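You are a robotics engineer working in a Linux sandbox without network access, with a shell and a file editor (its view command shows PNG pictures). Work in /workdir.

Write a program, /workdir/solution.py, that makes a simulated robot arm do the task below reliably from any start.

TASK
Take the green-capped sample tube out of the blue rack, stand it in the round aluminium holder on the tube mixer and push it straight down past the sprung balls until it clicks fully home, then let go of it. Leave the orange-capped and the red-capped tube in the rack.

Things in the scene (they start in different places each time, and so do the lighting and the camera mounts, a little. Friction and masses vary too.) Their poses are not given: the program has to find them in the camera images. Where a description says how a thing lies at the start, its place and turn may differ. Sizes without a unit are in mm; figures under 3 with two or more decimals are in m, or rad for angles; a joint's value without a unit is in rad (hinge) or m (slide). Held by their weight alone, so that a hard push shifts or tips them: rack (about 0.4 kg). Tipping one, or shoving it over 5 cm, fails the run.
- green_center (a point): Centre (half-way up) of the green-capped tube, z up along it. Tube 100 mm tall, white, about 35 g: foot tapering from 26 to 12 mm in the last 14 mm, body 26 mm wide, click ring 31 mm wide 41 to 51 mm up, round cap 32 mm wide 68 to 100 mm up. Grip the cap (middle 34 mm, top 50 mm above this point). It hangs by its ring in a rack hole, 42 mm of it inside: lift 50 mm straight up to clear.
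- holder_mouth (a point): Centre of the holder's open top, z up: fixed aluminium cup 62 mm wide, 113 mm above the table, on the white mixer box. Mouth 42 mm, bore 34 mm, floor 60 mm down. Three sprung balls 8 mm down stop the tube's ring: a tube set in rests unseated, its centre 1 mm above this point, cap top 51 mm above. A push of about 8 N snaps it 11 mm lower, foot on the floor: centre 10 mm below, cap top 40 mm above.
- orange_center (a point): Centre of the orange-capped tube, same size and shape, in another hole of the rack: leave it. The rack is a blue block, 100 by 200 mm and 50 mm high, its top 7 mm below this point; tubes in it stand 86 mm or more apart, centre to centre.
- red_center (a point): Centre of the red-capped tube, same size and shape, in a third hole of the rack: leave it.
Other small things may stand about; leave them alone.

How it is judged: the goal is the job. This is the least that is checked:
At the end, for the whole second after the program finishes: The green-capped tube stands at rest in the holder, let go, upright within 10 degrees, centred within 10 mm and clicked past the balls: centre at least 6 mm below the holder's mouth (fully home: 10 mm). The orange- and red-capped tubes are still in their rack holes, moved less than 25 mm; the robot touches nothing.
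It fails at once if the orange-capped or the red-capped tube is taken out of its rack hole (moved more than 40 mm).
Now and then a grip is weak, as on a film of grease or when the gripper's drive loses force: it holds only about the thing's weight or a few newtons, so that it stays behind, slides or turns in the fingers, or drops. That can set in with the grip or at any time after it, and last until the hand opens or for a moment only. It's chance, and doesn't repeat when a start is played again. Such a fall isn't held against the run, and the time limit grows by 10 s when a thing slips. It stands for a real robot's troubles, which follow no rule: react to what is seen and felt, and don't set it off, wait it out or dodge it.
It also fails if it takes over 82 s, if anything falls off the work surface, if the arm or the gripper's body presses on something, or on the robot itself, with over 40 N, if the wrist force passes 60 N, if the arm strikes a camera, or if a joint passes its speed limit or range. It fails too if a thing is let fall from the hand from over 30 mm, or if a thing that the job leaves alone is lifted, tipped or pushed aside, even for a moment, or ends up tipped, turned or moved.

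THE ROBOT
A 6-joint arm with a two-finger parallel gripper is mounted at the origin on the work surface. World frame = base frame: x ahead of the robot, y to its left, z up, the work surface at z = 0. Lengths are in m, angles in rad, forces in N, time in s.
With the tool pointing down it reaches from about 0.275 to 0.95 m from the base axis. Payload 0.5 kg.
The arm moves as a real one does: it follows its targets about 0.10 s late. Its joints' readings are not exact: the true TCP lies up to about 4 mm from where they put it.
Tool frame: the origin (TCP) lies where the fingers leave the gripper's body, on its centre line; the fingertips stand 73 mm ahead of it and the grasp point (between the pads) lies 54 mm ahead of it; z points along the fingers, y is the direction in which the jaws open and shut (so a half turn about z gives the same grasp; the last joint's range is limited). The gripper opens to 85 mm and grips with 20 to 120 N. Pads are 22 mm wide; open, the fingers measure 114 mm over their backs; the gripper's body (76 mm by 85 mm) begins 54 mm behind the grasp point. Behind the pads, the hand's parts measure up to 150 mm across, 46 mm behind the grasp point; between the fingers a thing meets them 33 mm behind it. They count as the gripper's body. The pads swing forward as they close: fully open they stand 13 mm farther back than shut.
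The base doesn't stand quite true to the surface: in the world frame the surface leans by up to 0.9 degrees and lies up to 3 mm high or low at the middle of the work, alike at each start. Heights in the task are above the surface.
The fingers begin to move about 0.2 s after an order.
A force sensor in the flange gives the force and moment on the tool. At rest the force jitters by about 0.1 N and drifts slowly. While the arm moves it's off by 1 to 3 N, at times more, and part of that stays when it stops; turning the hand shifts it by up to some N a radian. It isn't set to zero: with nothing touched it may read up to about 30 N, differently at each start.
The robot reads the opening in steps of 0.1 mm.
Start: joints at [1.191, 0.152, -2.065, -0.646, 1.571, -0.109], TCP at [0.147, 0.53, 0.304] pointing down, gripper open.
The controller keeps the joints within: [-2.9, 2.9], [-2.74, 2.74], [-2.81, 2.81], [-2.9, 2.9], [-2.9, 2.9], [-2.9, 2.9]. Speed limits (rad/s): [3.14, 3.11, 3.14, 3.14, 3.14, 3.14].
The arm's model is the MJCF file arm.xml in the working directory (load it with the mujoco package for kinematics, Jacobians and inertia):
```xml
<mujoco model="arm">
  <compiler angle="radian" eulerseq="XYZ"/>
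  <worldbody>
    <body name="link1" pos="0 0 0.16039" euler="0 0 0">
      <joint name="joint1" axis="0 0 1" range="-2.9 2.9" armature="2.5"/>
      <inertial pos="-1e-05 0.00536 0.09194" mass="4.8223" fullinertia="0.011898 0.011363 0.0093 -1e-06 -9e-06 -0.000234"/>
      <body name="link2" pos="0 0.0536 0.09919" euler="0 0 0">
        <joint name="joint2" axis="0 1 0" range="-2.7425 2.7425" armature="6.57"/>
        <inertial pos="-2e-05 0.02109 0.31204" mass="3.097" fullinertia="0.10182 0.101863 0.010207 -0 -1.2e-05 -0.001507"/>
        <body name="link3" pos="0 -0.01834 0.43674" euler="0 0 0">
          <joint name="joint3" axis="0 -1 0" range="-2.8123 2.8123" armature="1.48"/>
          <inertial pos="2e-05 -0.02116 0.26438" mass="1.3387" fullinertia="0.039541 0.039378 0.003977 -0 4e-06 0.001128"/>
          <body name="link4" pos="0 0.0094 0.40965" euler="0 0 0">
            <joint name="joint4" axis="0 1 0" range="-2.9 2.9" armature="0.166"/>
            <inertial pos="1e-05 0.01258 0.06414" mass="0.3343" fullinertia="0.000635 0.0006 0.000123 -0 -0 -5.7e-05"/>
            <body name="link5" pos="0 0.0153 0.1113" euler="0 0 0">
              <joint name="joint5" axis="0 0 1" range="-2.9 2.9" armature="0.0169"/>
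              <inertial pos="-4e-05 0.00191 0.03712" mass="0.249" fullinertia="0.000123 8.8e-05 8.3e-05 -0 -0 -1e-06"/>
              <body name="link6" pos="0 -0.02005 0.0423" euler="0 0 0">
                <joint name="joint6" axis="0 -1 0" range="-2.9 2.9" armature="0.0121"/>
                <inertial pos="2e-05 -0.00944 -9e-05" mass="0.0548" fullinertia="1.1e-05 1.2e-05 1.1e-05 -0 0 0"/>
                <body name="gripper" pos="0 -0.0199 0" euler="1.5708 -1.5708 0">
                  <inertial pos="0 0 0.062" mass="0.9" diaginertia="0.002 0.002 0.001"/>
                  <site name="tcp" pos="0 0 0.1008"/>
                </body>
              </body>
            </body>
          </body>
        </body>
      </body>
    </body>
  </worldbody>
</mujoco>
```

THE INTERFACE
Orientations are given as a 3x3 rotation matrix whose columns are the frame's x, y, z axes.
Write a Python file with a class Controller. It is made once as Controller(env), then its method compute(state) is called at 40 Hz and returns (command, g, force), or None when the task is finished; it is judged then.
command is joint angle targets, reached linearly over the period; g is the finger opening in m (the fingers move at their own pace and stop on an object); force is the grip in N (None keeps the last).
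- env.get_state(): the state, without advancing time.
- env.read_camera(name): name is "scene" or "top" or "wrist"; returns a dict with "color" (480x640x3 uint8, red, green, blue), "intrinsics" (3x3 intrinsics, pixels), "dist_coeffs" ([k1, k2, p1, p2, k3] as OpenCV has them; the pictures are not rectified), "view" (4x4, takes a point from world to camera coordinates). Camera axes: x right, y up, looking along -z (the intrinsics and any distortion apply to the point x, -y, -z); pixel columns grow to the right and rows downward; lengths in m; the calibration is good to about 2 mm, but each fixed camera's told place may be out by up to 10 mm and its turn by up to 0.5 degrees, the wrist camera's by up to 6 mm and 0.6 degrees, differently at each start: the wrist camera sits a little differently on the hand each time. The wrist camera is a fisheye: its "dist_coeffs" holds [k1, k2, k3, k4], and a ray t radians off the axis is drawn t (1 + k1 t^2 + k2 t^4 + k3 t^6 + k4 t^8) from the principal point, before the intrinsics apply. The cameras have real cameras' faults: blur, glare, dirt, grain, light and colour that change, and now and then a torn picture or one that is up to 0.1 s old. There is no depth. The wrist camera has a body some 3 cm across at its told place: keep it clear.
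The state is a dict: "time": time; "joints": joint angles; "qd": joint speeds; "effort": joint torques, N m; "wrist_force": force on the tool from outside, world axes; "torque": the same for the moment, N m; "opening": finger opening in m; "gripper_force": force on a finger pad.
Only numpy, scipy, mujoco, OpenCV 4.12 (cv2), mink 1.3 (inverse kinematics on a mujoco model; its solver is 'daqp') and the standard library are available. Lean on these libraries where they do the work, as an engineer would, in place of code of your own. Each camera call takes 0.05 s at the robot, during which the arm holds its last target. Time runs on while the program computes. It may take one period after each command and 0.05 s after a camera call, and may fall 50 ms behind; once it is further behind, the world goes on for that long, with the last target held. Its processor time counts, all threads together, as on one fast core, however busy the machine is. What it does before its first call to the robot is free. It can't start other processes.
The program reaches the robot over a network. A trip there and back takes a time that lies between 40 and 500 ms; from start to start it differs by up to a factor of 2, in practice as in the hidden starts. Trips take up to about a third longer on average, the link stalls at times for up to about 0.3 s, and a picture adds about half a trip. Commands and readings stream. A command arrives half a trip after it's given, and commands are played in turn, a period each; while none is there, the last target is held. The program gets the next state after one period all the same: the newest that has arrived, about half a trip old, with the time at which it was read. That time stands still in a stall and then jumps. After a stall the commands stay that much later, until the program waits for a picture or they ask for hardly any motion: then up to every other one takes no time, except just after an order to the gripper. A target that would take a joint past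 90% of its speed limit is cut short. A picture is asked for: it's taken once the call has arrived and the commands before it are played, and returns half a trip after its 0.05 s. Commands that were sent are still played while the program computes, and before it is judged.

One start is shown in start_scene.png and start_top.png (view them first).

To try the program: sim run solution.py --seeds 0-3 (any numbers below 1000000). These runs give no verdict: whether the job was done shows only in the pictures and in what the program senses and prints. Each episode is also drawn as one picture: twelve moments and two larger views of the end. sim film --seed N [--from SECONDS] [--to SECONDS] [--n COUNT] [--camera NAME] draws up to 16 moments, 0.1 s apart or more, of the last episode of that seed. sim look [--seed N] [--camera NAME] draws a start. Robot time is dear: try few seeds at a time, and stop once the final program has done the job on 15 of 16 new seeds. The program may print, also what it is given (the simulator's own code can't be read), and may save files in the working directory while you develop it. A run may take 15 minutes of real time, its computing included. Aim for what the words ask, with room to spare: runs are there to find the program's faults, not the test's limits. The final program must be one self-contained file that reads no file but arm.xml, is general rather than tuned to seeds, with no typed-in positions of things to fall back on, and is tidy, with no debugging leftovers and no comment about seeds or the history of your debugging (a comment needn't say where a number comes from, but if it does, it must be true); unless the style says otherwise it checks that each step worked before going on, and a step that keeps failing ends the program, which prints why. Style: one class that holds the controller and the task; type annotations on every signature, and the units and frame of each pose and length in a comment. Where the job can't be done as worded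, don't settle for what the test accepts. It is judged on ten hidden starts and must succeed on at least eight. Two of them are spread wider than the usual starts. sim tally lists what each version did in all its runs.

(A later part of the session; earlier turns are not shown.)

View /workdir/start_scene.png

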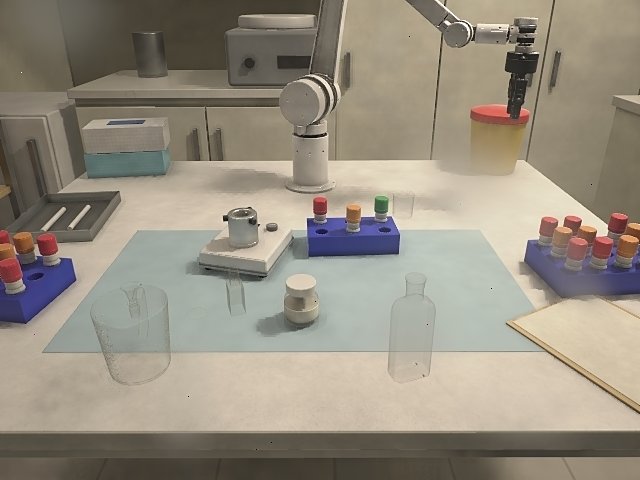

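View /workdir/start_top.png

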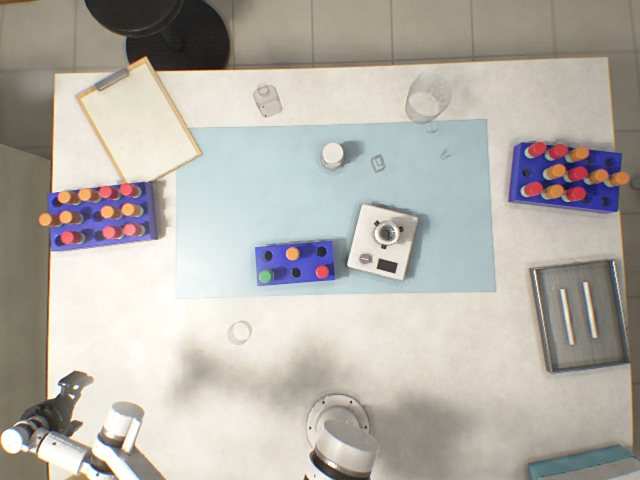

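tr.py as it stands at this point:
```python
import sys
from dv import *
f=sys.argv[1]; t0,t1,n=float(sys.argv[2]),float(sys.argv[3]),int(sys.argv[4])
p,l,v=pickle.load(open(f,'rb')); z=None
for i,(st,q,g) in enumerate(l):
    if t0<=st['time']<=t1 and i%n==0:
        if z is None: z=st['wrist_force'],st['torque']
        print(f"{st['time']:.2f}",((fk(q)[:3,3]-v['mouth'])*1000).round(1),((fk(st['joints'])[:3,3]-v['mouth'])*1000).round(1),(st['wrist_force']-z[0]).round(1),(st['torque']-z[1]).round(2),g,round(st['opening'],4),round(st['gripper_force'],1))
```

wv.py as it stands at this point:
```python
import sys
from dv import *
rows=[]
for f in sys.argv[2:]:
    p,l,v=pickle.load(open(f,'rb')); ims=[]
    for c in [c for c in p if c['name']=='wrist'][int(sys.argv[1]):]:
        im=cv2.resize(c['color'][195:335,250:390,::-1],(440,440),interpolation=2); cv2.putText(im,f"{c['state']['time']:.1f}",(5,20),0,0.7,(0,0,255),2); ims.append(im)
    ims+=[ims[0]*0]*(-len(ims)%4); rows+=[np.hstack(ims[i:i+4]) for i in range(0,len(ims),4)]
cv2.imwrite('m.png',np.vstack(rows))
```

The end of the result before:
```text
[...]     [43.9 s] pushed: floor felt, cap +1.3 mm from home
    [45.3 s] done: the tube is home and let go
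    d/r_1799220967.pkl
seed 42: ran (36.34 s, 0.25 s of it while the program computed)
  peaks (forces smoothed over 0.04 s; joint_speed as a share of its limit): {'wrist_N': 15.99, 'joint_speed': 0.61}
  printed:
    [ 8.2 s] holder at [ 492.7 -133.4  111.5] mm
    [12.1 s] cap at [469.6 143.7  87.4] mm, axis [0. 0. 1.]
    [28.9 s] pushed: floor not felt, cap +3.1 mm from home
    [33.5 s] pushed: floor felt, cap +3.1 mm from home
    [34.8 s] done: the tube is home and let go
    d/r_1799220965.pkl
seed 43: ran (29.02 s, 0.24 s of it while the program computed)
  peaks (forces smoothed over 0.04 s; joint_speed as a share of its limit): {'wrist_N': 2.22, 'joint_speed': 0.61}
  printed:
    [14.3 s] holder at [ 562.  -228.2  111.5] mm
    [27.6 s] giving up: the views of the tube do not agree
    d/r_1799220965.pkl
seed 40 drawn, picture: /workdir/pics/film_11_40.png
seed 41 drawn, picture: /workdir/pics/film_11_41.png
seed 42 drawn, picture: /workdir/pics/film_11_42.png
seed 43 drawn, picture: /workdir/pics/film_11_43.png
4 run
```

```bash
cd /workdir; sed -i 's|d/r_{_t.time():.0f}.pkl|d/r_{_t.time_ns()%10**6}_{int(s.mouth[0]*1e4)}.pkl|' wrap.txt; ls d/r_*; python tr.py d/r_1799220967.pkl 19 44 8; python -c "
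import pickle;p,l,v=pickle.load(open('d/r_1799220965.pkl','rb'));print(v['mouth'],len(p))"; python wv.py 5 d/r_1799220963.pkl d/r_1799220967.pkl
```

View /workdir/m.png

View /workdir/pics/film_11_43.png

```text
d/r_1799220253.pkl
d/r_1799220412.pkl
d/r_1799220963.pkl
d/r_1799220965.pkl
d/r_1799220967.pkl
19.03 [-13.4 110.5 176. ] [-52.2 220.8 174.8] [0. 0. 0.] [0. 0. 0.] 0.0 0.031 18.3
19.23 [ -3.4  52.  175.2] [-31.4 172.3 175.5] [-0.6 -0.6 -0.8] [-0.03 -0.04  0.  ] 0.0 0.031 18.3
19.44 [ -0.3  10.5 174.3] [-13.9 113.3 175.5] [-2.  -1.2 -1.8] [-0.04 -0.06  0.01] 0.0 0.031 18.3
19.63 [ -0.    0.2 174. ] [ -3.8  57.1 174.8] [ 1.1 -1.8 -1.4] [-0.07 -0.07  0.  ] 0.0 0.031 18.3
19.83 [ -0.  -0. 174.] [ -0.2  13.  173.6] [ 0.  -1.9 -1.1] [-0.11 -0.07  0.02] 0.0 0.031 18.3
20.03 [ -0.  -0. 174.] [ -0.1   0.6 173.8] [ 0.4 -0.5 -1.3] [-0.06 -0.06  0.01] 0.0 0.031 18.3
20.23 [ -0.  -0. 174.] [ -0.1   0.4 173.8] [ 0.6 -0.5 -1.3] [-0.04 -0.07  0.  ] 0.0 0.031 18.3
20.93 [ -0.   -0.1 170.8] [  0.   -0.1 174.2] [ 0.4 -0.4 -1. ] [-0.04 -0.07  0.01] 0.0 0.031 18.3
21.12 [ -0.2  -0.4 159.6] [  0.1  -0.1 174.2] [ 0.4 -0.3 -0.8] [-0.04 -0.06  0.01] 0.0 0.031 18.3
21.32 [ -0.3  -0.6 148.7] [  0.6  -0.4 172.8] [-0.1 -0.7 -0.9] [-0.05 -0.05  0.01] 0.0 0.031 18.3
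21.52 [ -0.3  -0.7 146.6] [  1.3  -1.  162.7] [ 1.8  0.1 -0.6] [-0.05 -0.06  0.01] 0.0 0.031 18.3
21.73 [ -0.3  -0.7 145.4] [ -0.1  -0.7 149. ] [ 0.4 -0.7 -0.2] [-0.07 -0.07  0.01] 0.0 0.031 18.3
21.93 [ -0.3  -0.7 141.3] [ -0.2  -0.7 146.4] [ 0.5 -1.2 -0.9] [-0.05 -0.07  0.01] 0.0 0.031 18.3
22.12 [ -0.3  -0.7 140.6] [ -0.   -0.8 146.5] [ 0.9 -0.5 -0.8] [-0.06 -0.08  0.01] 0.0 0.031 18.3
22.32 [ -0.3  -0.7 137.6] [ -0.4  -0.6 141.5] [ 0.5 -1.2 -0.8] [-0.07 -0.06  0.01] 0.0 0.031 18.3
22.52 [ -0.3  -0.7 135.1] [ -0.3  -0.7 140.6] [ 0.3 -1.5 -0.5] [-0.07 -0.07  0.01] 0.0 0.031 18.3
22.73 [ -0.3  -0.7 133.7] [ -0.2  -0.7 138.3] [ 0.2 -1.  -1.1] [-0.07 -0.06  0.01] 0.0 0.031 18.3
22.93 [ -0.3  -0.7 130.2] [ -0.4  -0.6 134.8] [ 0.6 -0.9 -0.9] [-0.06 -0.07  0.01] 0.0 0.031 18.3
23.13 [ -0.3  -0.7 128.7] [ -0.2  -0.7 134. ] [ 0.2 -1.2 -0.6] [-0.05 -0.06  0.01] 0.0 0.031 18.3
23.32 [ -0.3  -0.7 126.1] [ -0.4  -0.7 130.4] [ 0.4 -0.9 -0.4] [-0.06 -0.07  0.01] 0.0 0.031 18.3
23.52 [ -0.3  -0.7 123.5] [ -0.3  -0.7 128.7] [ 0.4 -0.9 -1.2] [-0.05 -0.07  0.01] 0.0 0.031 18.3
23.73 [ -0.3  -0.7 122.6] [ -0.2  -0.7 126.6] [ 0.6 -0.9 -0.6] [-0.06 -0.07  0.01] 0.0 0.031 18.3
23.93 [ -0.3  -0.7 120.4] [ -0.4  -0.7 123.4] [ 0.4 -1.2 -0.9] [-0.06 -0.06  0.01] 0.0 0.031 18.3
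24.12 [ -0.3  -0.7 115.8] [ -0.3  -0.7 122.6] [ 0.2 -1.  -0.8] [-0.07 -0.06  0.01] 0.0 0.031 18.3
24.32 [ -0.3  -0.7 114.4] [ -0.   -0.8 121.5] [ 0.2 -0.9  0.2] [-0.03 -0.05  0.01] 0.0 0.031 18.3
24.52 [ -0.3  -0.7 110. ] [ -0.5  -0.6 115.5] [-0.  -0.8 -0.6] [-0.04 -0.05  0.01] 0.0 0.031 18.5
24.73 [ -0.3  -0.7 107.2] [ -0.3  -0.7 114.6] [-0.1 -0.5 -0.7] [-0.02 -0.02  0.02] 0.0 0.031 18.3
24.93 [ -0.3  -0.7 104.6] [ -0.2  -0.6 110.5] [ 0.7 -1.2  0.2] [-0.05 -0.06  0.01] 0.0 0.031 18.3
25.12 [ -0.3  -0.7 100.5] [ -0.4  -0.6 107. ] [ 0.2 -1.  -0.5] [-0.05 -0.06  0.01] 0.0 0.031 18.3
25.33 [-0.3 -0.7 99.6] [ -0.2  -0.7 105. ] [ 0.7  0.2 -0.3] [-0.   -0.04  0.  ] 0.0 0.031 18.3
25.52 [-0.3 -0.6 98.6] [ -0.3  -0.6 100.6] [ 0.7 -0.4 -0.5] [-0.05 -0.06  0.  ] 0.0 0.031 18.3
25.73 [-0.3 -0.6 95.9] [-0.3 -0.6 99.4] [ 0.4 -0.9 -0.5] [-0.05 -0.07  0.01] 0.0 0.031 18.3
25.93 [-0.2 -0.5 95.5] [-0.1 -0.7 99.3] [ 0.3 -0.6 -0. ] [-0.01 -0.03  0.01] 0.0 0.031 18.3
26.12 [-0.2 -0.5 93.3] [-0.4 -0.6 95.9] [-0.1 -0.7 -0.3] [-0.06 -0.05  0.01] 0.0 0.031 18.3
26.33 [-0.2 -0.4 91.8] [-0.3 -0.7 95.5] [-0.1 -0.9 -0.6] [-0.05 -0.06  0.01] 0.0 0.031 18.3
26.52 [-0.2 -0.4 90.9] [-0.2 -0.7 93.8] [ 0.1 -1.3 -1.2] [-0.05 -0.05  0.01] 0.0 0.031 18.3
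26.73 [-0.2 -0.3 88.5] [-0.3 -0.6 91.6] [ 0.2 -0.6 -0.4] [ 0.05 -0.02  0.01] 0.0 0.031 18.4
26.92 [-0.1 -0.3 87.7] [-0.1 -0.7 91.4] [0.1 0.  0.6] [0.12 0.   0.01] 0.0 0.031 18.5
27.12 [-0.1 -0.3 86.2] [ 0.1 -0.8 89.1] [0.6 0.1 1.9] [ 0.16 -0.13  0.01] 0.0 0.0312 18.3
27.32 [-0.1 -0.2 84.5] [-0.1 -0.7 87.9] [1.1 0.1 1.3] [ 0.13 -0.13  0.  ] 0.0 0.0312 18.3
27.52 [-0.1 -0.2 83.3] [-0.2 -0.7 86.6] [0.8 0.5 1.9] [ 0.17 -0.14 -0.  ] 0.0 0.0312 18.3
27.73 [-0.1 -0.1 81.4] [-0.3 -0.7 84.4] [ 1.2 -0.2  1.4] [ 0.15 -0.15  0.  ] 0.0 0.0312 18.3
27.93 [-0.  -0.1 80.1] [-0.2 -0.6 83.4] [0.9 0.  1.4] [ 0.19 -0.14  0.01] 0.0 0.0312 18.3
28.12 [-0.  -0.  78.6] [-0.2 -0.7 81.7] [0.7 0.2 2. ] [ 0.21 -0.12  0.  ] 0.0 0.031 24.8
28.32 [-0.  -0.  77.3] [ 0.2 -0.5 80.9] [-2.3  1.2  7.3] [ 0.4   0.51 -0.01] 0.0 0.031 24.7
28.52 [ 0. -0. 77.] [ 0.4 -0.7 79.9] [-1.9  0.3  7.4] [ 0.22  0.42 -0.  ] 0.0 0.031 24.8
28.73 [ 0.  0. 77.] [ 0.4 -0.8 78.4] [-1.  -0.4  6. ] [ 0.01  0.2  -0.01] 0.054 0.031 24.7
28.93 [ 0.  0. 77.] [ 0.4 -0.8 78. ] [ 0.1 -1.1  4.4] [-0.09  0.06 -0.02] 0.054 0.031 24.5
29.13 [ 0.  0. 77.] [ 0.4 -0.8 77.8] [ 0.1 -1.1  4.8] [-0.12  0.04 -0.02] 0.054 0.031 24.6
29.32 [ 0.  0. 77.] [-0.9 -0.2 75.9] [-0.  -1.1 -0.4] [-0.06 -0.06  0.01] 0.054 0.0505 0.0
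29.53 [-0.   0.  81.2] [-0.8  0.2 75.7] [ 0.7 -1.  -0.4] [-0.07 -0.07  0.01] 0.054 0.0539 0.0
29.73 [-0.  0. 92.] [-0.8  0.4 75.7] [ 0.3 -1.5 -0.3] [-0.07 -0.08  0.01] 0.054 0.0539 0.0
29.92 [-0.  0. 95.] [-1.8  0.9 75.1] [ 0.9 -1.6 -1. ] [-0.07 -0.08  0.01] 0.054 0.0539 0.0
30.12 [-0.  0. 95.] [-1.9  1.  87.7] [ 0.5 -0.4 -1.2] [-0.05 -0.07  0.01] 0.054 0.0539 0.0
30.32 [-0.  0. 95.] [-0.3  0.3 94.8] [ 0.4 -0.5 -1.4] [-0.06 -0.07  0.01] 0.054 0.0539 0.0
31.00 [-0.  0. 95.] [ 0.   0.1 95.1] [ 0.2 -0.2 -1.1] [-0.04 -0.05  0.01] 0.0 0.0539 0.0
31.21 [-0.  0. 95.] [ 0.   0.1 95.1] [ 0.1 -0.4 -1. ] [-0.04 -0.06  0.  ] 0.0 0.0539 0.0
31.41 [-0.  0. 95.] [ 0.1  0.1 95.2] [ 0.5 -0.5 -1. ] [-0.05 -0.06  0.01] 0.0 0.0539 0.0
31.62 [-0.   0.  94.3] [ 0.1  0.  95.3] [-0.2 -0.9 -0.3] [-0.19  0.03  0.01] 0.0 0.0307 24.7
31.79 [-0.   0.  91.8] [ 0.1 -0.  95.3] [-0.4 -0.7 -0.4] [-0.16  0.03  0.01] 0.0 0.0307 24.7
32.01 [-0.   0.  91.4] [ 0.1 -0.  95.2] [-0.3 -1.1 -1.4] [-0.18 -0.01  0.01] 0.0 0.0316 1.7
32.21 [-0.   0.  90.8] [ 0.7 -0.2 94. ] [-0.4 -1.4 -0.3] [-0.17 -0.02  0.02] 0.0 0.0316 1.4
32.41 [-0.   0.  89.2] [ 0.8 -0.3 92.6] [ 0.  -1.6 -0.7] [-0.18 -0.02  0.01] 0.0 0.0316 1.4
32.59 [-0.   0.  88.5] [ 1.  -0.4 92.2] [-0.1 -1.3 -0.8] [-0.17 -0.01  0.01] 0.0 0.0316 1.6
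32.81 [-0.   0.  86.9] [ 0.6 -0.2 89.9] [-0.1 -1.4 -0.3] [-0.22  0.    0.02] 0.0 0.0316 1.9
33.01 [-0.   0.  85.2] [ 0.2 -0.  88.7] [ 0.1 -2.   0.2] [-0.26  0.    0.01] 0.0 0.0316 2.1
33.21 [-0.   0.  84.1] [ 0.1  0.  87.3] [ 0.2 -1.9 -0.1] [-0.24  0.    0.01] 0.0 0.0316 1.6
33.42 [-0.   0.  82.1] [-0.   0.1 85.2] [ 0.1 -2.3 -0.1] [-0.26  0.    0.02] 0.0 0.0316 1.6
33.61 [-0.   0.  80.8] [ 0.1  0.1 84.3] [-0.1 -2.  -0.2] [-0.25  0.01  0.01] 0.0 0.0316 1.6
33.81 [-0.   0.  79.2] [ 0.   0.  82.3] [-0.2 -2.1 -0. ] [-0.26  0.01  0.01] 0.0 0.0316 1.6
34.00 [-0.   0.  77.5] [ 0.   0.1 80.8] [ 0.1 -2.   0.1] [-0.27  0.    0.02] 0.0 0.0316 1.7
34.21 [ 0. -0. 77.] [ 0.   0.1 79.4] [-0.1 -2.  -0.1] [-0.26 -0.    0.01] 0.0 0.0316 1.6
34.42 [-0.  0. 77.] [-0.   0.1 77.5] [ 0.1 -2.3 -0.3] [-0.26  0.    0.02] 0.054 0.0316 1.6
34.61 [-0.  0. 77.] [ 0.   0.1 76.9] [-0.  -2.  -0.5] [-0.24  0.    0.02] 0.054 0.0316 1.7
34.81 [-0.  0. 77.] [ 0.   0.2 76.9] [-0.1 -1.2 -0.9] [-0.05 -0.07  0.02] 0.054 0.0339 0.0
35.01 [-0.   0.  77.3] [ 0.   0.2 76.9] [ 0.2 -1.2 -0.6] [-0.06 -0.06  0.01] 0.054 0.0539 0.0
35.21 [-0.  0. 86.] [ 0.1  0.2 76.9] [ 0.5 -1.2 -0.7] [-0.07 -0.06  0.01] 0.054 0.0539 0.0
35.41 [-0.   0.  94.7] [ 0.1  0.2 76.9] [ 0.1 -1.1 -0.6] [-0.07 -0.06  0.01] 0.054 0.0539 0.0
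35.61 [-0.  0. 95.] [-1.7  1.  80.1] [ 1.4 -1.7 -1.6] [-0.07 -0.09  0.01] 0.054 0.0539 0.0
35.81 [-0.  0. 95.] [-0.9  0.6 93.3] [ 0.2 -1.4  0.1] [-0.07 -0.07  0.02] 0.054 0.0539 0.0
36.01 [-0.  0. 95.] [-0.4  0.3 94.8] [ 0.2 -0.9 -0.9] [-0.06 -0.06  0.02] 0.054 0.0539 0.0
36.68 [-0.  0. 95.] [ 0.   0.1 95.2] [ 0.2 -1.1 -1.1] [-0.06 -0.06  0.  ] 0.0 0.0539 0.0
36.91 [-0.  0. 95.] [ 0.   0.1 95.2] [ 0.1 -1.  -0.8] [-0.07 -0.07  0.01] 0.0 0.0539 0.0
37.11 [-0.  0. 95.] [ 0.1  0.1 95.2] [ 0.3 -0.9 -1.1] [-0.06 -0.07  0.  ] 0.0 0.042 0.0
37.31 [-0.   0.  92.5] [ 0.   0.  95.3] [ 0.2 -1.  -0.1] [-0.05 -0.05  0.01] 0.0 0.0307 24.6
37.50 [-0.   0.  91.5] [ 0.1  0.  95.3] [ 0.3 -0.8  0. ] [-0.06 -0.05  0.01] 0.0 0.0307 24.6
37.69 [-0.   0.  91.2] [ 0.3  0.  95. ] [-1.3 -0.3  2.4] [ 0.13  0.23 -0.  ] 0.0 0.0307 24.8
37.91 [-0.   0.  90.3] [ 0.8 -0.3 93.9] [-2.8  0.8  6.8] [ 0.26  0.59 -0.  ] 0.0 0.0307 25.2
38.10 [-0.   0.  89.9] [ 0.9 -0.3 93.8] [-3.2  1.1  7.1] [ 0.31  0.65 -0.  ] 0.0 0.0307 25.2
38.29 [-0.   0.  89.4] [ 1.  -0.4 93.1] [-3.   0.6  7.4] [ 0.22  0.68 -0.  ] 0.0 0.0307 25.2
38.48 [-0.   0.  88.8] [ 1.  -0.4 92.4] [-1.9 -0.3  4.2] [ 0.1   0.41 -0.02] 0.0 0.0307 24.9
38.70 [-0.   0.  88.2] [ 1.3 -0.6 92. ] [-3.4  0.4  7.9] [ 0.2   0.77 -0.  ] 0.0 0.0307 25.2
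38.90 [-0.   0.  87.7] [ 1.4 -0.6 91.4] [-2.5  0.8  6.4] [ 0.28  0.6  -0.01] 0.0 0.0307 25.1
39.10 [-0.   0.  86.1] [ 0.8 -0.3 88.8] [ 0.  -1.3 -4.3] [-0.13 -0.03  0.01] 0.0 0.0307 25.5
39.30 [-0.   0.  84.2] [ 0.3 -0.1 87.7] [ 0.1 -0.3 -2.7] [ 0.06 -0.   -0.02] 0.0 0.0307 25.6
39.48 [-0.   0.  83.1] [ 0.   0.2 86.4] [ 0.7  0.5 -3.4] [ 0.27 -0.19 -0.01] 0.0 0.0307 25.6
39.71 [-0.   0.  81.4] [ 0.4 -0.1 84.7] [-0.3 -0.4  0.2] [0.14 0.1  0.01] 0.0 0.0307 25.8
39.90 [-0.   0.  80.8] [ 0.9 -0.2 84.6] [-1.9  0.7  5.1] [0.38 0.36 0.  ] 0.0 0.0307 26.3
40.10 [-0.   0.  80.5] [ 1.5 -0.5 84.4] [-3.7  2.7 12.5] [ 0.8   0.78 -0.  ] 0.0 0.0307 26.9
40.31 [-0.   0.  80.4] [ 1.8 -0.6 84.3] [-3.5  3.4 14.2] [0.94 0.84 0.01] 0.0 0.0307 27.0
40.50 [-0.   0.  80.3] [ 1.9 -0.6 84.3] [-3.7  3.5 15.2] [0.99 0.89 0.  ] 0.0 0.0307 27.1
40.70 [-0.   0.  80.3] [ 2.  -0.6 84.3] [-3.7  3.7 15.6] [1.02 0.92 0.01] 0.0 0.0307 27.2
40.90 [ 0.  -0.  80.3] [ 2.  -0.7 84.3] [-4.1  3.6 16.2] [ 1.03  0.95 -0.  ] 0.0 0.0307 27.2
41.10 [ 0.  -0.  80.3] [ 2.  -0.7 84.3] [-3.8  3.9 16.1] [ 1.04  0.95 -0.01] 0.0 0.0307 27.2
41.31 [-0.   0.  80.2] [ 2.  -0.7 84.3] [-4.   3.8 16.4] [ 1.04  0.96 -0.  ] 0.0 0.0307 27.2
41.50 [-0.  -0.  80.2] [ 2.  -0.7 84.3] [-3.9  3.9 16.2] [ 1.04  0.97 -0.  ] 0.0 0.0307 27.2
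41.70 [-0.   0.  80.2] [ 2.  -0.7 84.2] [-4.   3.8 16.1] [1.03 0.96 0.  ] 0.0 0.0307 27.2
41.90 [-0.   0.  80.2] [ 2.  -0.7 84.3] [-4.1  4.  16.2] [ 1.04  0.97 -0.  ] 0.054 0.0307 27.2
42.08 [-0.   0.  80.2] [ 2.  -0.7 84.3] [-4.2  3.8 16.4] [1.04 0.97 0.  ] 0.054 0.0307 27.2
42.30 [-0.   0.  80.2] [ 1.2 -0.4 82.5] [-0.3 -1.5 -1.1] [-0.09 -0.02  0.02] 0.054 0.0403 0.0
42.51 [-0.   0.  81.5] [ 0.3 -0.  80.2] [ 0.2 -1.3 -0.5] [-0.06 -0.07  0.02] 0.054 0.0539 0.0
42.70 [-0.   0.  91.8] [ 0.1  0.  80. ] [ 0.5 -1.2 -0.3] [-0.06 -0.07  0.01] 0.054 0.0539 0.0
42.90 [-0.  0. 95.] [-0.4  0.3 79.4] [ 0.4 -1.4 -0.1] [-0.07 -0.07  0.01] 0.054 0.0539 0.0
43.10 [-0.  0. 95.] [-2.3  1.2 85.7] [-0.1 -0.7 -0.7] [-0.05 -0.05  0.01] 0.054 0.0539 0.0
43.30 [-0.  0. 95.] [-0.6  0.4 94.3] [ 0.  -0.8 -1. ] [-0.06 -0.08  0.01] 0.054 0.0539 0.0
43.99 [-0.   0.  95.4] [-0.   0.1 95. ] [ 0.4 -1.1 -1.2] [-0.07 -0.07  0.01] 0.054 0.0539 0.0
[ 0.49267644 -0.13344383  0.11154738] 10
```

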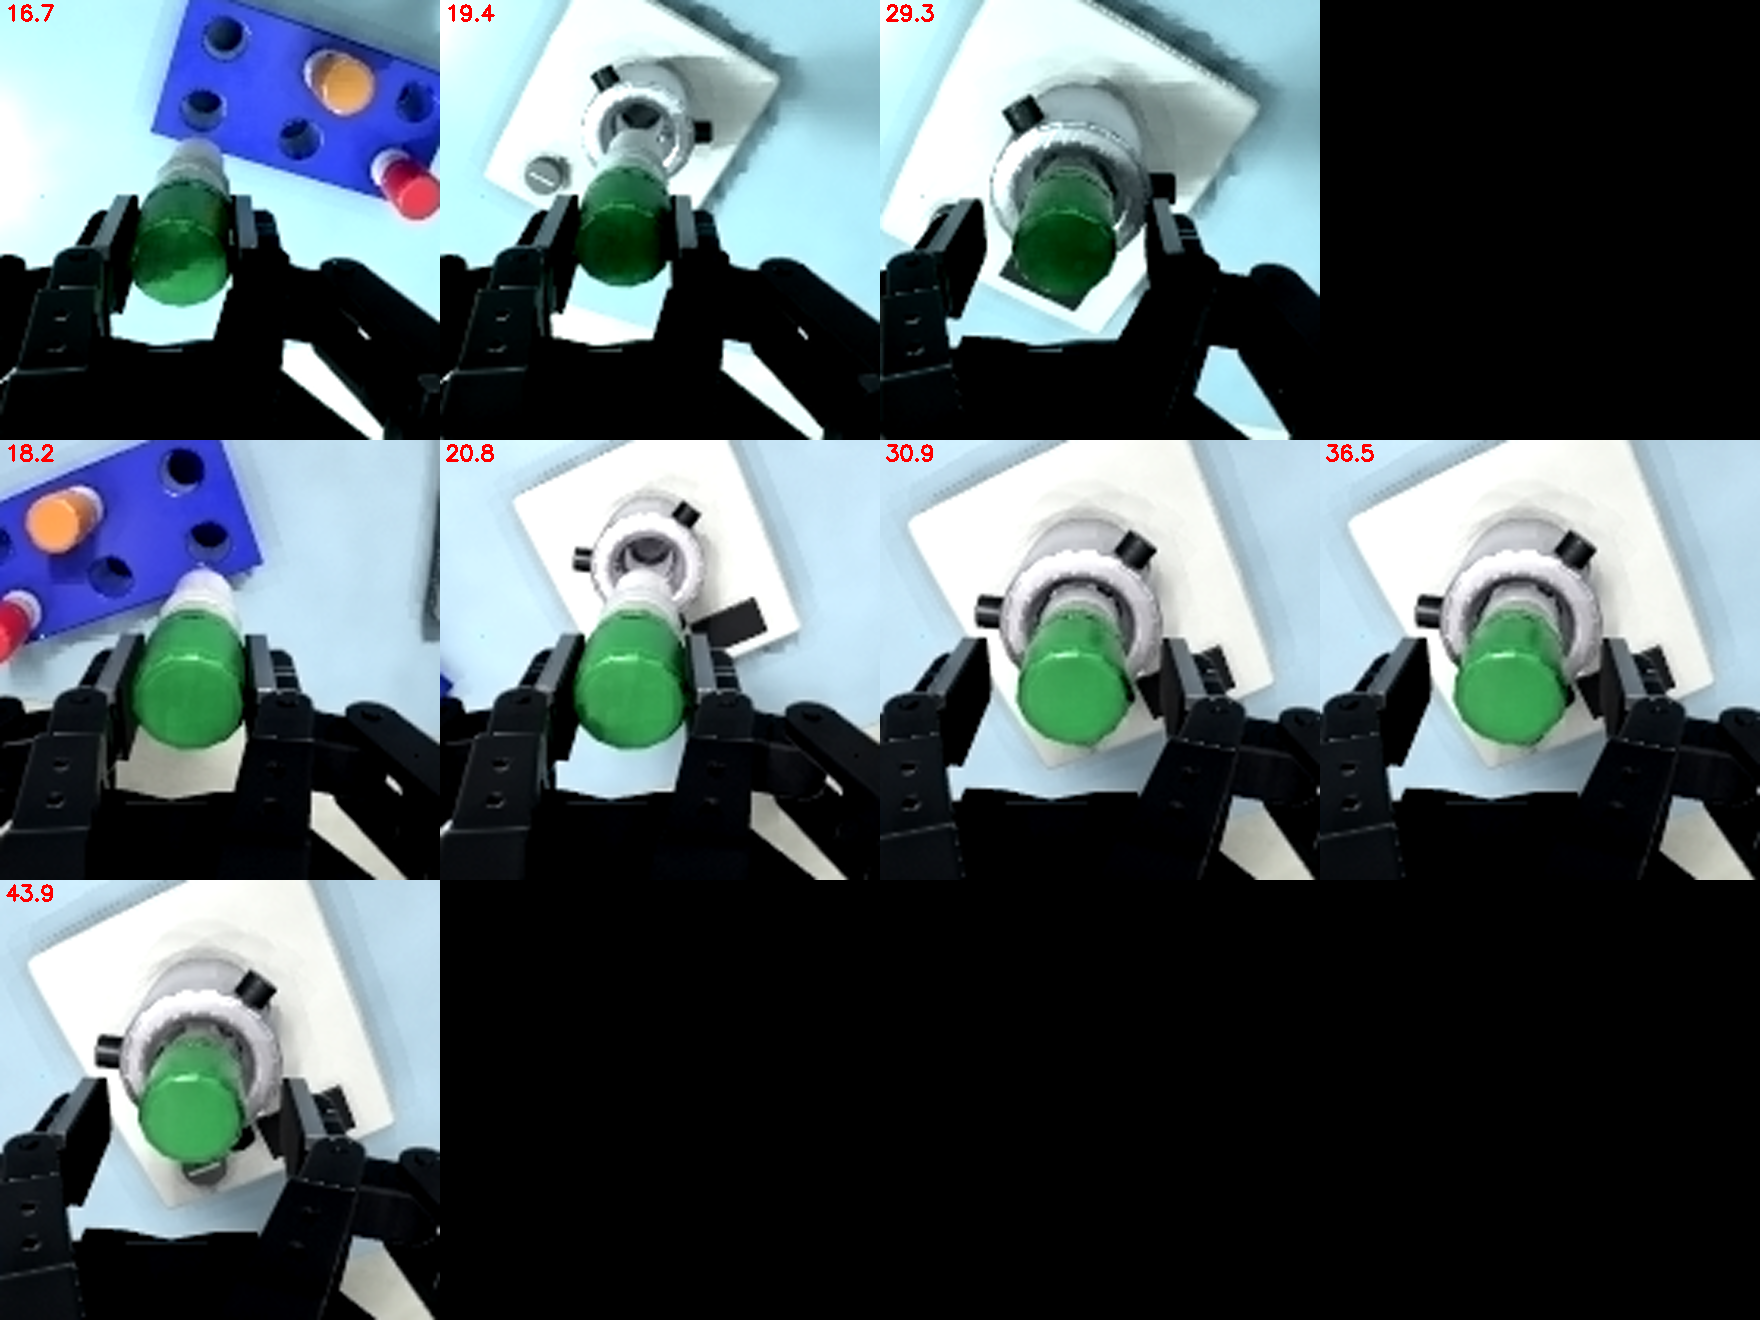

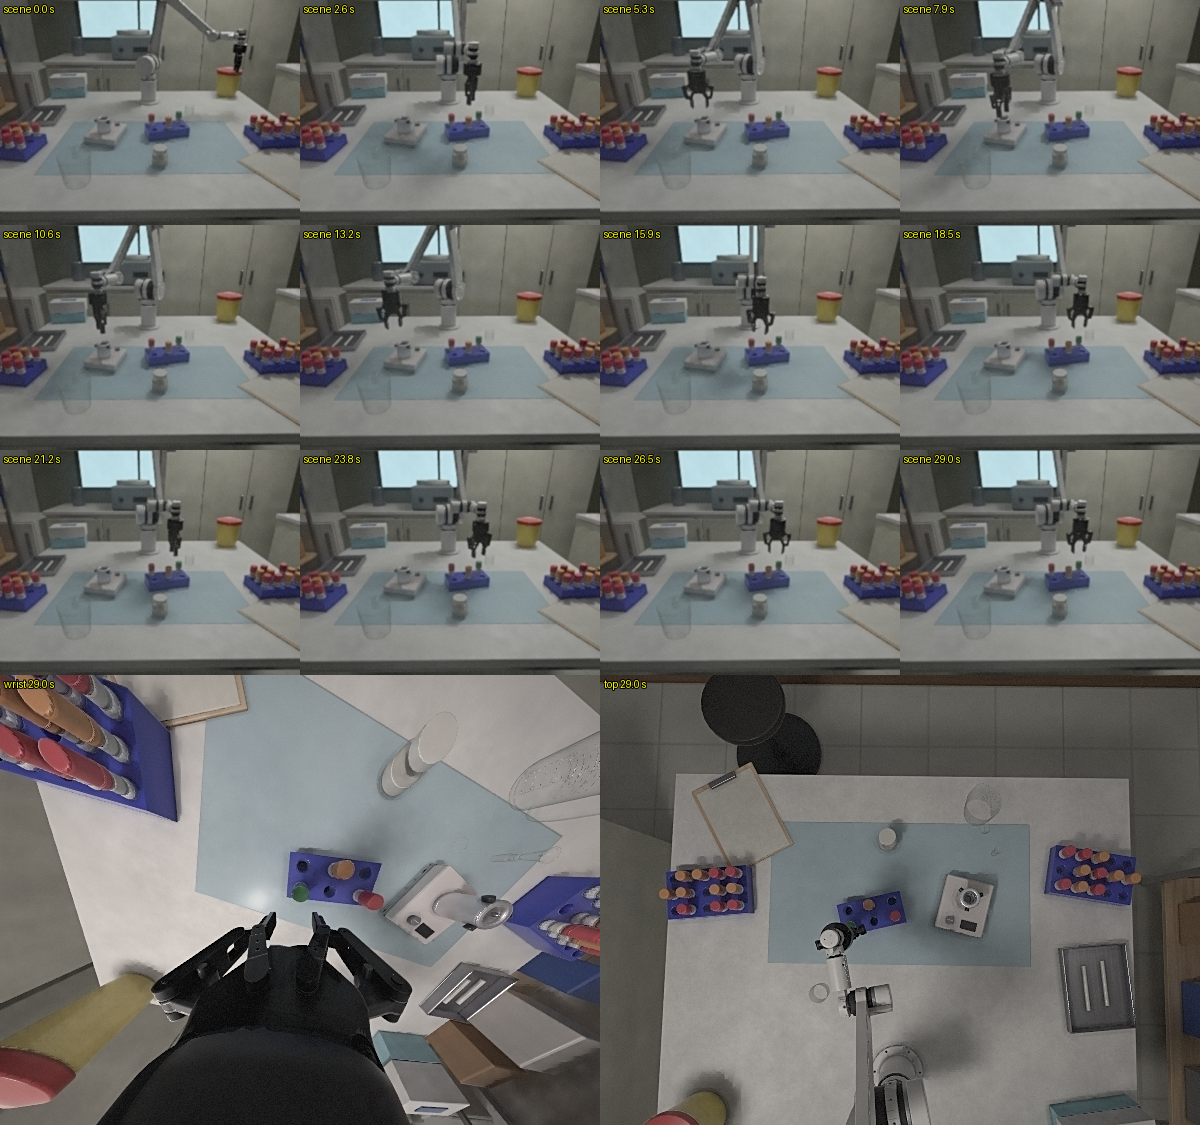

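```bash
cd /workdir; python tr.py d/r_1799220963.pkl 13 28 12 | cut -c1-200; echo;  python tr.py d/r_1799220965.pkl 13 28 10; cat solution.py wrap.txt > dev.py; sim run dev.py --seeds 43
```

```text
13.12 [  55.  -319.7   40.1] [  55.  -319.7   48.5] [0. 0. 0.] [0. 0. 0.] 0.054 0.0539 0.0
13.42 [  55.  -319.7   40.1] [  54.8 -319.6   39.3] [0.5 0.5 1.8] [0. 0. 0.] 0.0 0.0539 0.0
13.72 [  55.  -319.7   40.1] [  54.8 -319.6   39.3] [0.4 0.7 1.5] [-0. -0.  0.] 0.0 0.047 0.0
14.03 [  55.  -319.7   43.3] [  54.8 -319.8   39.4] [0.2 0.1 2.2] [-0.08  0.06  0.  ] 0.0 0.0309 24.6
14.32 [  55.  -319.7   60.7] [  54.7 -319.7   40.5] [0.5 0.7 0.2] [ 0.   -0.    0.01] 0.0 0.0309 24.7
14.62 [  55.  -319.7   78.3] [  53.4 -319.2   57.6] [ 1.2 -0.6 -0.3] [ 0.01 -0.09  0.01] 0.0 0.0309 24.7
14.93 [  55.  -319.7   90.1] [  54.7 -319.7   76.3] [-0.3  0.   0.6] [ 0.01 -0.01  0.01] 0.0 0.0309 24.7
15.22 [  55.  -319.7  104.7] [  55.2 -319.9   90.5] [0.6 0.3 1.2] [ 0.01 -0.01  0.02] 0.0 0.0309 24.7
15.53 [  55.  -319.7  148.5] [  54.1 -319.5   98.2] [ 0.3 -0.2 -0. ] [ 0.01 -0.01  0.01] 0.0 0.0309 24.7
15.82 [  55.  -319.7  174. ] [  55.1 -319.8  144.5] [ 0.5  0.7 -0.9] [ 0.01 -0.02  0.  ] 0.0 0.0309 24.7
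16.12 [  55.  -319.7  174. ] [  55.6 -319.9  175.8] [0.6 0.4 1. ] [ 0.01 -0.02  0.01] 0.0 0.0309 24.7
16.78 [  55.  -319.6  174. ] [  55.2 -319.8  175.4] [0.7 0.  0.5] [ 0.01 -0.    0.02] 0.0 0.0309 24.7
17.08 [  56.9 -299.   174. ] [  55.2 -319.8  174.5] [1.  0.8 0.5] [ 0.07 -0.01  0.01] 0.0 0.0309 25.3
17.38 [  57.5 -221.6  174.1] [  57.4 -306.1  173.9] [-1.   0.   1.9] [-0.05 -0.02  0.02] 0.0 0.0315 3.3
17.68 [  46.4 -136.4  174.2] [  58.3 -231.8  170.7] [0.5 0.  0.8] [ 0.02 -0.03  0.01] 0.0 0.0306 24.7
17.98 [ 23.4 -55.  174.1] [  49.  -148.4  170.9] [-0.   0.1  0.3] [ 0.02 -0.03  0.01] 0.0 0.0306 24.7
18.28 [  2.1  -4.4 174. ] [ 26.8 -64.  171. ] [-0.  -0.1  1.3] [ 0.   -0.01  0.  ] 0.0 0.0306 24.7
18.58 [ -0.  -0. 174.] [  3.7  -7.2 171.4] [ 0.2  0.5 -0.8] [ 0.06 -0.    0.01] 0.0 0.0306 24.8
18.88 [ -0.  -0. 174.] [  0.2  -0.3 173.6] [0.7 0.4 0.2] [ 0.   -0.02  0.  ] 0.0 0.0306 24.8
19.53 [ -0.    0.  172.8] [ -0.    0.1 174. ] [0.6 0.3 0.2] [ 0.   -0.02  0.  ] 0.0 0.0306 24.8
19.84 [ -0.    0.1 161.6] [  0.    0.1 174. ] [0.4 0.6 0.2] [-0.01 -0.02  0.  ] 0.0 0.0306 24.8
20.14 [ -0.    0.1 160.8] [ -0.2   0.  164.8] [0.8 0.2 1.1] [-0.02  0.01 -0.  ] 0.0 0.0306 24.8
20.44 [ -0.    0.1 155.8] [ -0.1   0.  161.4] [0.  0.3 1.2] [-0.02 -0.01 -0.01] 0.0 0.0306 24.8
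20.74 [ -0.    0.1 151.3] [ -0.2   0.  155.6] [0.2 0.7 1.1] [-0.03 -0.   -0.01] 0.0 0.0306 24.8
21.04 [ -0.    0.1 147.8] [ -0.    0.1 152. ] [0.8 0.2 0.6] [-0.02 -0.01 -0.  ] 0.0 0.0306 24.8
21.34 [ -0.    0.1 143.6] [  0.    0.1 148.5] [0.  0.9 1.1] [-0.03 -0.02 -0.01] 0.0 0.0306 24.8
21.64 [ -0.    0.1 139.1] [ -0.1   0.  143.7] [0.4 0.4 1.1] [-0.03 -0.   -0.  ] 0.0 0.0306 24.8
21.94 [ -0.    0.1 137.5] [ -0.1   0.1 139.5] [-0.1  0.3  1.2] [-0.02 -0.01 -0.  ] 0.0 0.0306 24.8
22.24 [ -0.    0.1 130.3] [ -0.    0.1 137.4] [0.2 0.4 1.7] [-0.02  0.02 -0.01] 0.0 0.0306 24.8
22.54 [ -0.    0.1 124.6] [ -0.3   0.  130.1] [0.9 0.2 0.4] [-0.02 -0.01  0.01] 0.0 0.0306 24.8
22.84 [ -0.    0.1 119.8] [  0.    0.1 125.7] [0.2 0.6 1.1] [-0.04  0.01 -0.  ] 0.0 0.0306 24.8
23.14 [ -0.    0.1 114.5] [  0.    0.  120.5] [0.4 0.7 1.6] [-0.04  0.   -0.  ] 0.0 0.0306 24.8
23.43 [ -0.    0.1 112.1] [ -0.2   0.  114.5] [0.3 0.2 1.4] [-0.02 -0.01 -0.  ] 0.0 0.0306 24.8
23.74 [ -0.    0.  110.1] [  0.2   0.1 113.4] [0.5 0.9 1.1] [-0.04  0.01 -0.01] 0.0 0.0306 24.8
24.03 [ -0.    0.  106.8] [ -0.    0.  110.2] [0.2 0.3 1.2] [-0.02 -0.02 -0.01] 0.0 0.0306 24.8
24.33 [ -0.    0.  104.8] [  0.7   0.1 108.2] [-1.2 -1.1  8.3] [-0.45  0.43 -0.01] 0.0 0.0306 25.3
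24.64 [ -0.    0.  102.9] [  0.6   0.  105.9] [-0.4 -1.1  5.6] [-0.45  0.21  0.01] 0.0 0.0306 25.1
24.94 [ -0.   0. 100.] [ -0.5  -0.1 102.4] [ 1.9  0.3 -0.3] [-0.16 -0.31  0.01] 0.0 0.0305 25.5
25.24 [-0.   0.  96.5] [-0.5 -0.1 99.8] [ 1.4 -0.7 -2. ] [-0.24 -0.26 -0.01] 0.0 0.0305 25.4
25.53 [-0.   0.  94.6] [ 0.9  0.3 98.4] [-1.6 -1.1  8.1] [-0.22  0.43  0.01] 0.0 0.0305 26.3
25.84 [-0.   0.  94.2] [ 1.8  0.5 98.2] [-2.9 -1.8 14.6] [-0.34  0.72 -0.02] 0.0 0.0305 26.8
26.14 [-0.   0.  94.1] [ 2.   0.6 98.1] [-3.7 -1.7 16.3] [-0.31  0.84 -0.  ] 0.0 0.0305 26.9
26.44 [-0.   0.  94.1] [ 2.1  0.6 98.1] [-3.7 -1.8 16.7] [-0.33  0.87 -0.  ] 0.0 0.0305 26.9
26.74 [-0.   0.  94.1] [ 2.1  0.6 98.1] [-3.9 -1.8 16.7] [-0.32  0.88  0.  ] 0.0 0.0305 26.9
27.04 [-0.   0.  94.1] [ 2.1  0.6 98.1] [-3.7 -1.7 16.9] [-0.32  0.88  0.  ] 0.0 0.0305 26.9
27.34 [-0.   0.  94.1] [ 2.1  0.6 98.1] [-3.9 -1.9 16.8] [-0.32  0.89 -0.  ] 0.0 0.0305 26.9
27.64 [-0.   0.  94.1] [ 2.1  0.7 98.1] [-3.7 -1.6 17. ] [-0.32  0.89  0.  ] 0.054 0.0305 26.9
27.94 [-0.   0.  94.1] [ 2.1  0.6 98. ] [-1.  -1.3  9.7] [-0.41  0.35 -0.01] 0.054 0.031 8.9

13.12 [-23.  277.2  57.9] [-22.6 277.4  85.6] [0. 0. 0.] [0. 0. 0.] 0.054 0.0539 0.0
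13.37 [-23.  277.2  38.8] [-23.1 277.1  64.5] [-0.6  0.2  1. ] [-0.    0.01 -0.  ] 0.054 0.0539 0.0
13.62 [-23.  277.2  35.9] [-23.1 277.2  44.2] [ 0.1 -0.6  0.7] [-0.    0.01 -0.02] 0.054 0.0539 0.0
13.87 [-23.  277.2  35.9] [-23.4 277.1  35.1] [0.7 0.3 1.4] [ 0.01 -0.03  0.01] 0.0 0.0539 0.0
14.12 [-23.  277.2  35.9] [-23.3 277.1  35.2] [0.1 0.4 0.9] [-0.01 -0.02 -0.  ] 0.0 0.0539 0.0
14.38 [-23.  277.2  35.9] [-23.2 277.1  35.2] [0.2 1.1 2. ] [0.03 0.01 0.  ] 0.0 0.031 24.6
14.62 [-23.  277.2  44.7] [-23.2 277.1  35.2] [0.  0.6 2.1] [ 0.07  0.03 -0.  ] 0.0 0.031 24.6
14.87 [-23.  277.2  59.4] [-23.6 277.1  38.2] [ 0.7  0.8 -0.5] [0.01 0.03 0.  ] 0.0 0.031 24.8
15.12 [-23.  277.2  74.1] [-24.8 276.8  53.3] [ 0.5  1.4 -1.2] [ 0.03  0.03 -0.  ] 0.0 0.031 24.8
15.37 [-23.  277.2  85.6] [-23.5 277.1  68.1] [ 0.1  1.2 -0.2] [ 0.02  0.04 -0.02] 0.0 0.031 24.8
15.62 [-23.  277.2  89.1] [-23.1 277.2  82.7] [0.9 0.4 0.1] [ 0.01  0.02 -0.  ] 0.0 0.031 24.8
15.87 [-23.  277.2 122.6] [-23.1 277.2  86.2] [ 0.3  0.4 -0.4] [ 0.02  0.02 -0.01] 0.0 0.031 24.8
16.12 [-23.  277.2 159.3] [-23.5 277.1 107.7] [ 1.1  0.1 -0.1] [0.01 0.03 0.  ] 0.0 0.031 24.8
16.37 [-23.  277.2 174. ] [-23.1 277.1 144.7] [ 1.5 -0.3 -0. ] [0.01 0.03 0.  ] 0.0 0.031 24.8
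16.62 [-23.  277.2 174. ] [-22.5 277.3 174.7] [ 0.2 -0.1  0.2] [ 0.01  0.03 -0.  ] 0.0 0.031 24.8
16.88 [-23.  277.2 174. ] [-23.  277.2 174.8] [ 0.3  0.2 -0.3] [ 0.    0.02 -0.01] 0.0 0.031 24.8
17.51 [-21.6 273.3 174. ] [-23.  277.1 174.8] [0.4 0.5 0.2] [ 0.01  0.03 -0.01] 0.0 0.031 24.8
17.76 [-10.4 239.8 174. ] [-22.6 276.1 174.1] [ 0.1  1.3 -0.3] [0.04 0.03 0.01] 0.0 0.031 24.8
17.99 [  2.8 183.1 174.1] [-16.6 257.2 173.3] [-0.1  2.  -0.9] [ 0.05  0.02 -0.  ] 0.0 0.031 24.8
18.26 [  9.2 123.6 174.1] [ -1.4 202.2 173.5] [ 0.6  2.4 -0.4] [-0.    0.01 -0.01] 0.0 0.031 24.8
18.48 [  8.6  63.3 174.1] [  6.7 151.1 173.5] [ 0.5 -0.5 -0.3] [-0.01  0.02 -0.03] 0.0 0.031 24.8
18.75 [  2.5  13.6 174. ] [  9.4  97.7 173.4] [-0.2  1.1  0.5] [ 0.07  0.03 -0.04] 0.0 0.031 24.8
19.01 [  0.    0.1 174. ] [  6.5  44.5 173.7] [-0.4  1.2 -0.6] [-0.04  0.04 -0.04] 0.0 0.031 24.8
19.25 [ -0.   0. 174.] [  0.9   6.3 173.7] [-0.8 -0.7 -0.2] [-0.07  0.05 -0.04] 0.0 0.031 24.8
19.51 [ -0.   0. 174.] [ -0.1   0.2 173.9] [-0.1  0.2 -0.1] [-0.03  0.04 -0.05] 0.0 0.031 24.8
20.13 [ -0.   -0.  172.7] [  0.    0.  174.1] [-0.5 -0.4  0.3] [-0.04  0.03 -0.05] 0.0 0.031 24.8
20.38 [ -0.1  -0.3 159.7] [ -0.   -0.1 174. ] [-0.4 -0.3  0.2] [-0.03  0.05 -0.05] 0.0 0.031 24.8
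20.64 [ -0.2  -0.6 146. ] [  1.9  -1.  166.6] [-0.5 -0.4  0.5] [-0.05  0.02 -0.06] 0.0 0.031 24.8
20.89 [ -0.2  -0.6 143.9] [  0.1  -0.6 150. ] [-1.2 -0.3  0.5] [-0.05  0.03 -0.06] 0.0 0.031 24.8
21.13 [ -0.2  -0.6 138.7] [ -0.3  -0.6 143.4] [-0.3 -0.1  0.4] [-0.03  0.03 -0.06] 0.0 0.031 24.8
21.38 [ -0.2  -0.6 136.7] [ -0.   -0.7 141.1] [-0.6 -0.3  0.3] [-0.04  0.04 -0.06] 0.0 0.031 24.8
21.64 [ -0.2  -0.6 132.5] [ -0.2  -0.6 137.7] [-0.7  0.   0.5] [-0.05  0.03 -0.06] 0.0 0.031 24.8
21.88 [ -0.2  -0.6 129.5] [ -0.2  -0.6 133.7] [-0.4 -0.8  0.3] [-0.05  0.04 -0.07] 0.0 0.031 24.8
22.14 [ -0.2  -0.6 126. ] [ -0.1  -0.6 131. ] [-0.8 -0.3  0.7] [-0.05  0.03 -0.07] 0.0 0.031 24.8
22.39 [ -0.2  -0.6 122.3] [ -0.3  -0.6 126.6] [-0.5 -0.4  0.2] [-0.04  0.03 -0.06] 0.0 0.031 24.8
22.63 [ -0.2  -0.6 119.9] [ -0.2  -0.6 123.9] [-0.7 -0.3  0.5] [-0.04  0.03 -0.06] 0.0 0.031 24.8
22.88 [ -0.2  -0.6 116.1] [ -0.3  -0.6 120.2] [-0.1 -0.7  0.5] [-0.05  0.03 -0.06] 0.0 0.031 24.8
22.98 [ -0.2  -0.6 112.2] [ -0.3  -0.6 119.7] [-0.4 -0.9  0.6] [-0.06  0.03 -0.06] 0.0 0.031 24.8
23.39 [ -0.2  -0.6 108.9] [ -0.2  -0.7 115.9] [-1.2  0.1  0.8] [ 0.11  0.17 -0.07] 0.0 0.031 24.8
23.64 [ -0.2  -0.6 105. ] [ -0.3  -0.6 111.7] [-0.8 -0.2  1. ] [ 0.03  0.1  -0.06] 0.0 0.031 24.8
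23.89 [ -0.2  -0.6 101.9] [ -0.3  -0.6 108.6] [-0.5  0.2  1.3] [ 0.06  0.12 -0.05] 0.0 0.031 24.8
24.13 [-0.2 -0.6 98.4] [ -0.3  -0.6 104.9] [-1.1  0.4  0.2] [ 0.05  0.12 -0.05] 0.0 0.031 24.8
24.39 [-0.2 -0.6 96.9] [ -0.2  -0.6 101.7] [-1.5  0.3  1. ] [ 0.09  0.16 -0.06] 0.0 0.031 24.8
24.64 [-0.2 -0.6 96.3] [-0.2 -0.6 98.2] [-1.1  0.3  0.9] [ 0.05  0.18 -0.05] 0.0 0.031 24.8
24.89 [-0.2 -0.5 93.1] [-0.3 -0.6 96.6] [-1.3 -0.   0.2] [ 0.05  0.18 -0.06] 0.0 0.031 24.8
25.14 [-0.2 -0.4 91.2] [-0.3 -0.6 93.7] [-1.6  0.2  0.6] [ 0.06  0.2  -0.05] 0.0 0.031 24.8
25.38 [-0.1 -0.4 88.9] [-0.2 -0.6 92.4] [-1.6  0.5  1.1] [ 0.1   0.29 -0.06] 0.0 0.031 24.8
25.63 [-0.1 -0.3 86.6] [-0.2 -0.6 89.7] [-4.1  2.2  5.4] [ 0.45  0.78 -0.05] 0.0 0.031 25.2
25.89 [-0.1 -0.2 84.8] [-0.1 -0.8 88. ] [-5.6  0.3  5.9] [ 0.04  1.05 -0.08] 0.0 0.031 25.1
26.14 [-0.1 -0.2 82.8] [ 0.1 -1.  86.1] [-5.4  0.7  7.3] [ 0.05  1.09 -0.09] 0.0 0.031 25.2
26.39 [-0.  -0.1 79.9] [-1.1 -0.4 82.3] [-1.8  0.3 -1.8] [ 0.04  0.41 -0.06] 0.0 0.031 25.1
26.63 [-0.  -0.  77.3] [-0.9 -0.5 80.6] [-3.   0.3 -2.6] [ 0.05  0.56 -0.06] 0.0 0.0309 25.4
26.89 [ 0. -0. 77.] [ 0.4 -0.8 78.9] [-6.3  4.   9.1] [ 0.79  1.34 -0.06] 0.054 0.0309 26.5
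27.13 [ 0. -0. 77.] [ 0.8 -0.9 78.8] [-8.6  3.8 11.7] [ 0.87  1.62 -0.07] 0.054 0.0309 26.7
27.39 [ 0. -0. 77.] [ 0.8 -0.9 78.5] [-0.8 -0.2  0.6] [-0.05  0.03 -0.07] 0.054 0.0405 0.0
27.63 [-0.   0.  80.3] [ 0.7 -0.9 77.8] [-0.8 -0.1  0.7] [-0.04  0.04 -0.07] 0.054 0.0539 0.0
27.89 [-0.   0.  93.7] [ 0.4 -0.2 77.3] [-0.3  0.2  0.9] [-0.04  0.03 -0.06] 0.054 0.0539 0.0
seed 43: ran (29.08 s, 0.25 s of it while the program computed)
  peaks (forces smoothed over 0.04 s; joint_speed as a share of its limit): {'wrist_N': 2.22, 'joint_speed': 0.61}
  printed:
    [14.2 s] holder at [ 562.1 -227.9  111.3] mm
    [27.6 s] giving up: the views of the tube do not agree
    d/r_346438_5940.pkl
seed 43 drawn, picture: /workdir/pics/film_12_43.png
1 run
```

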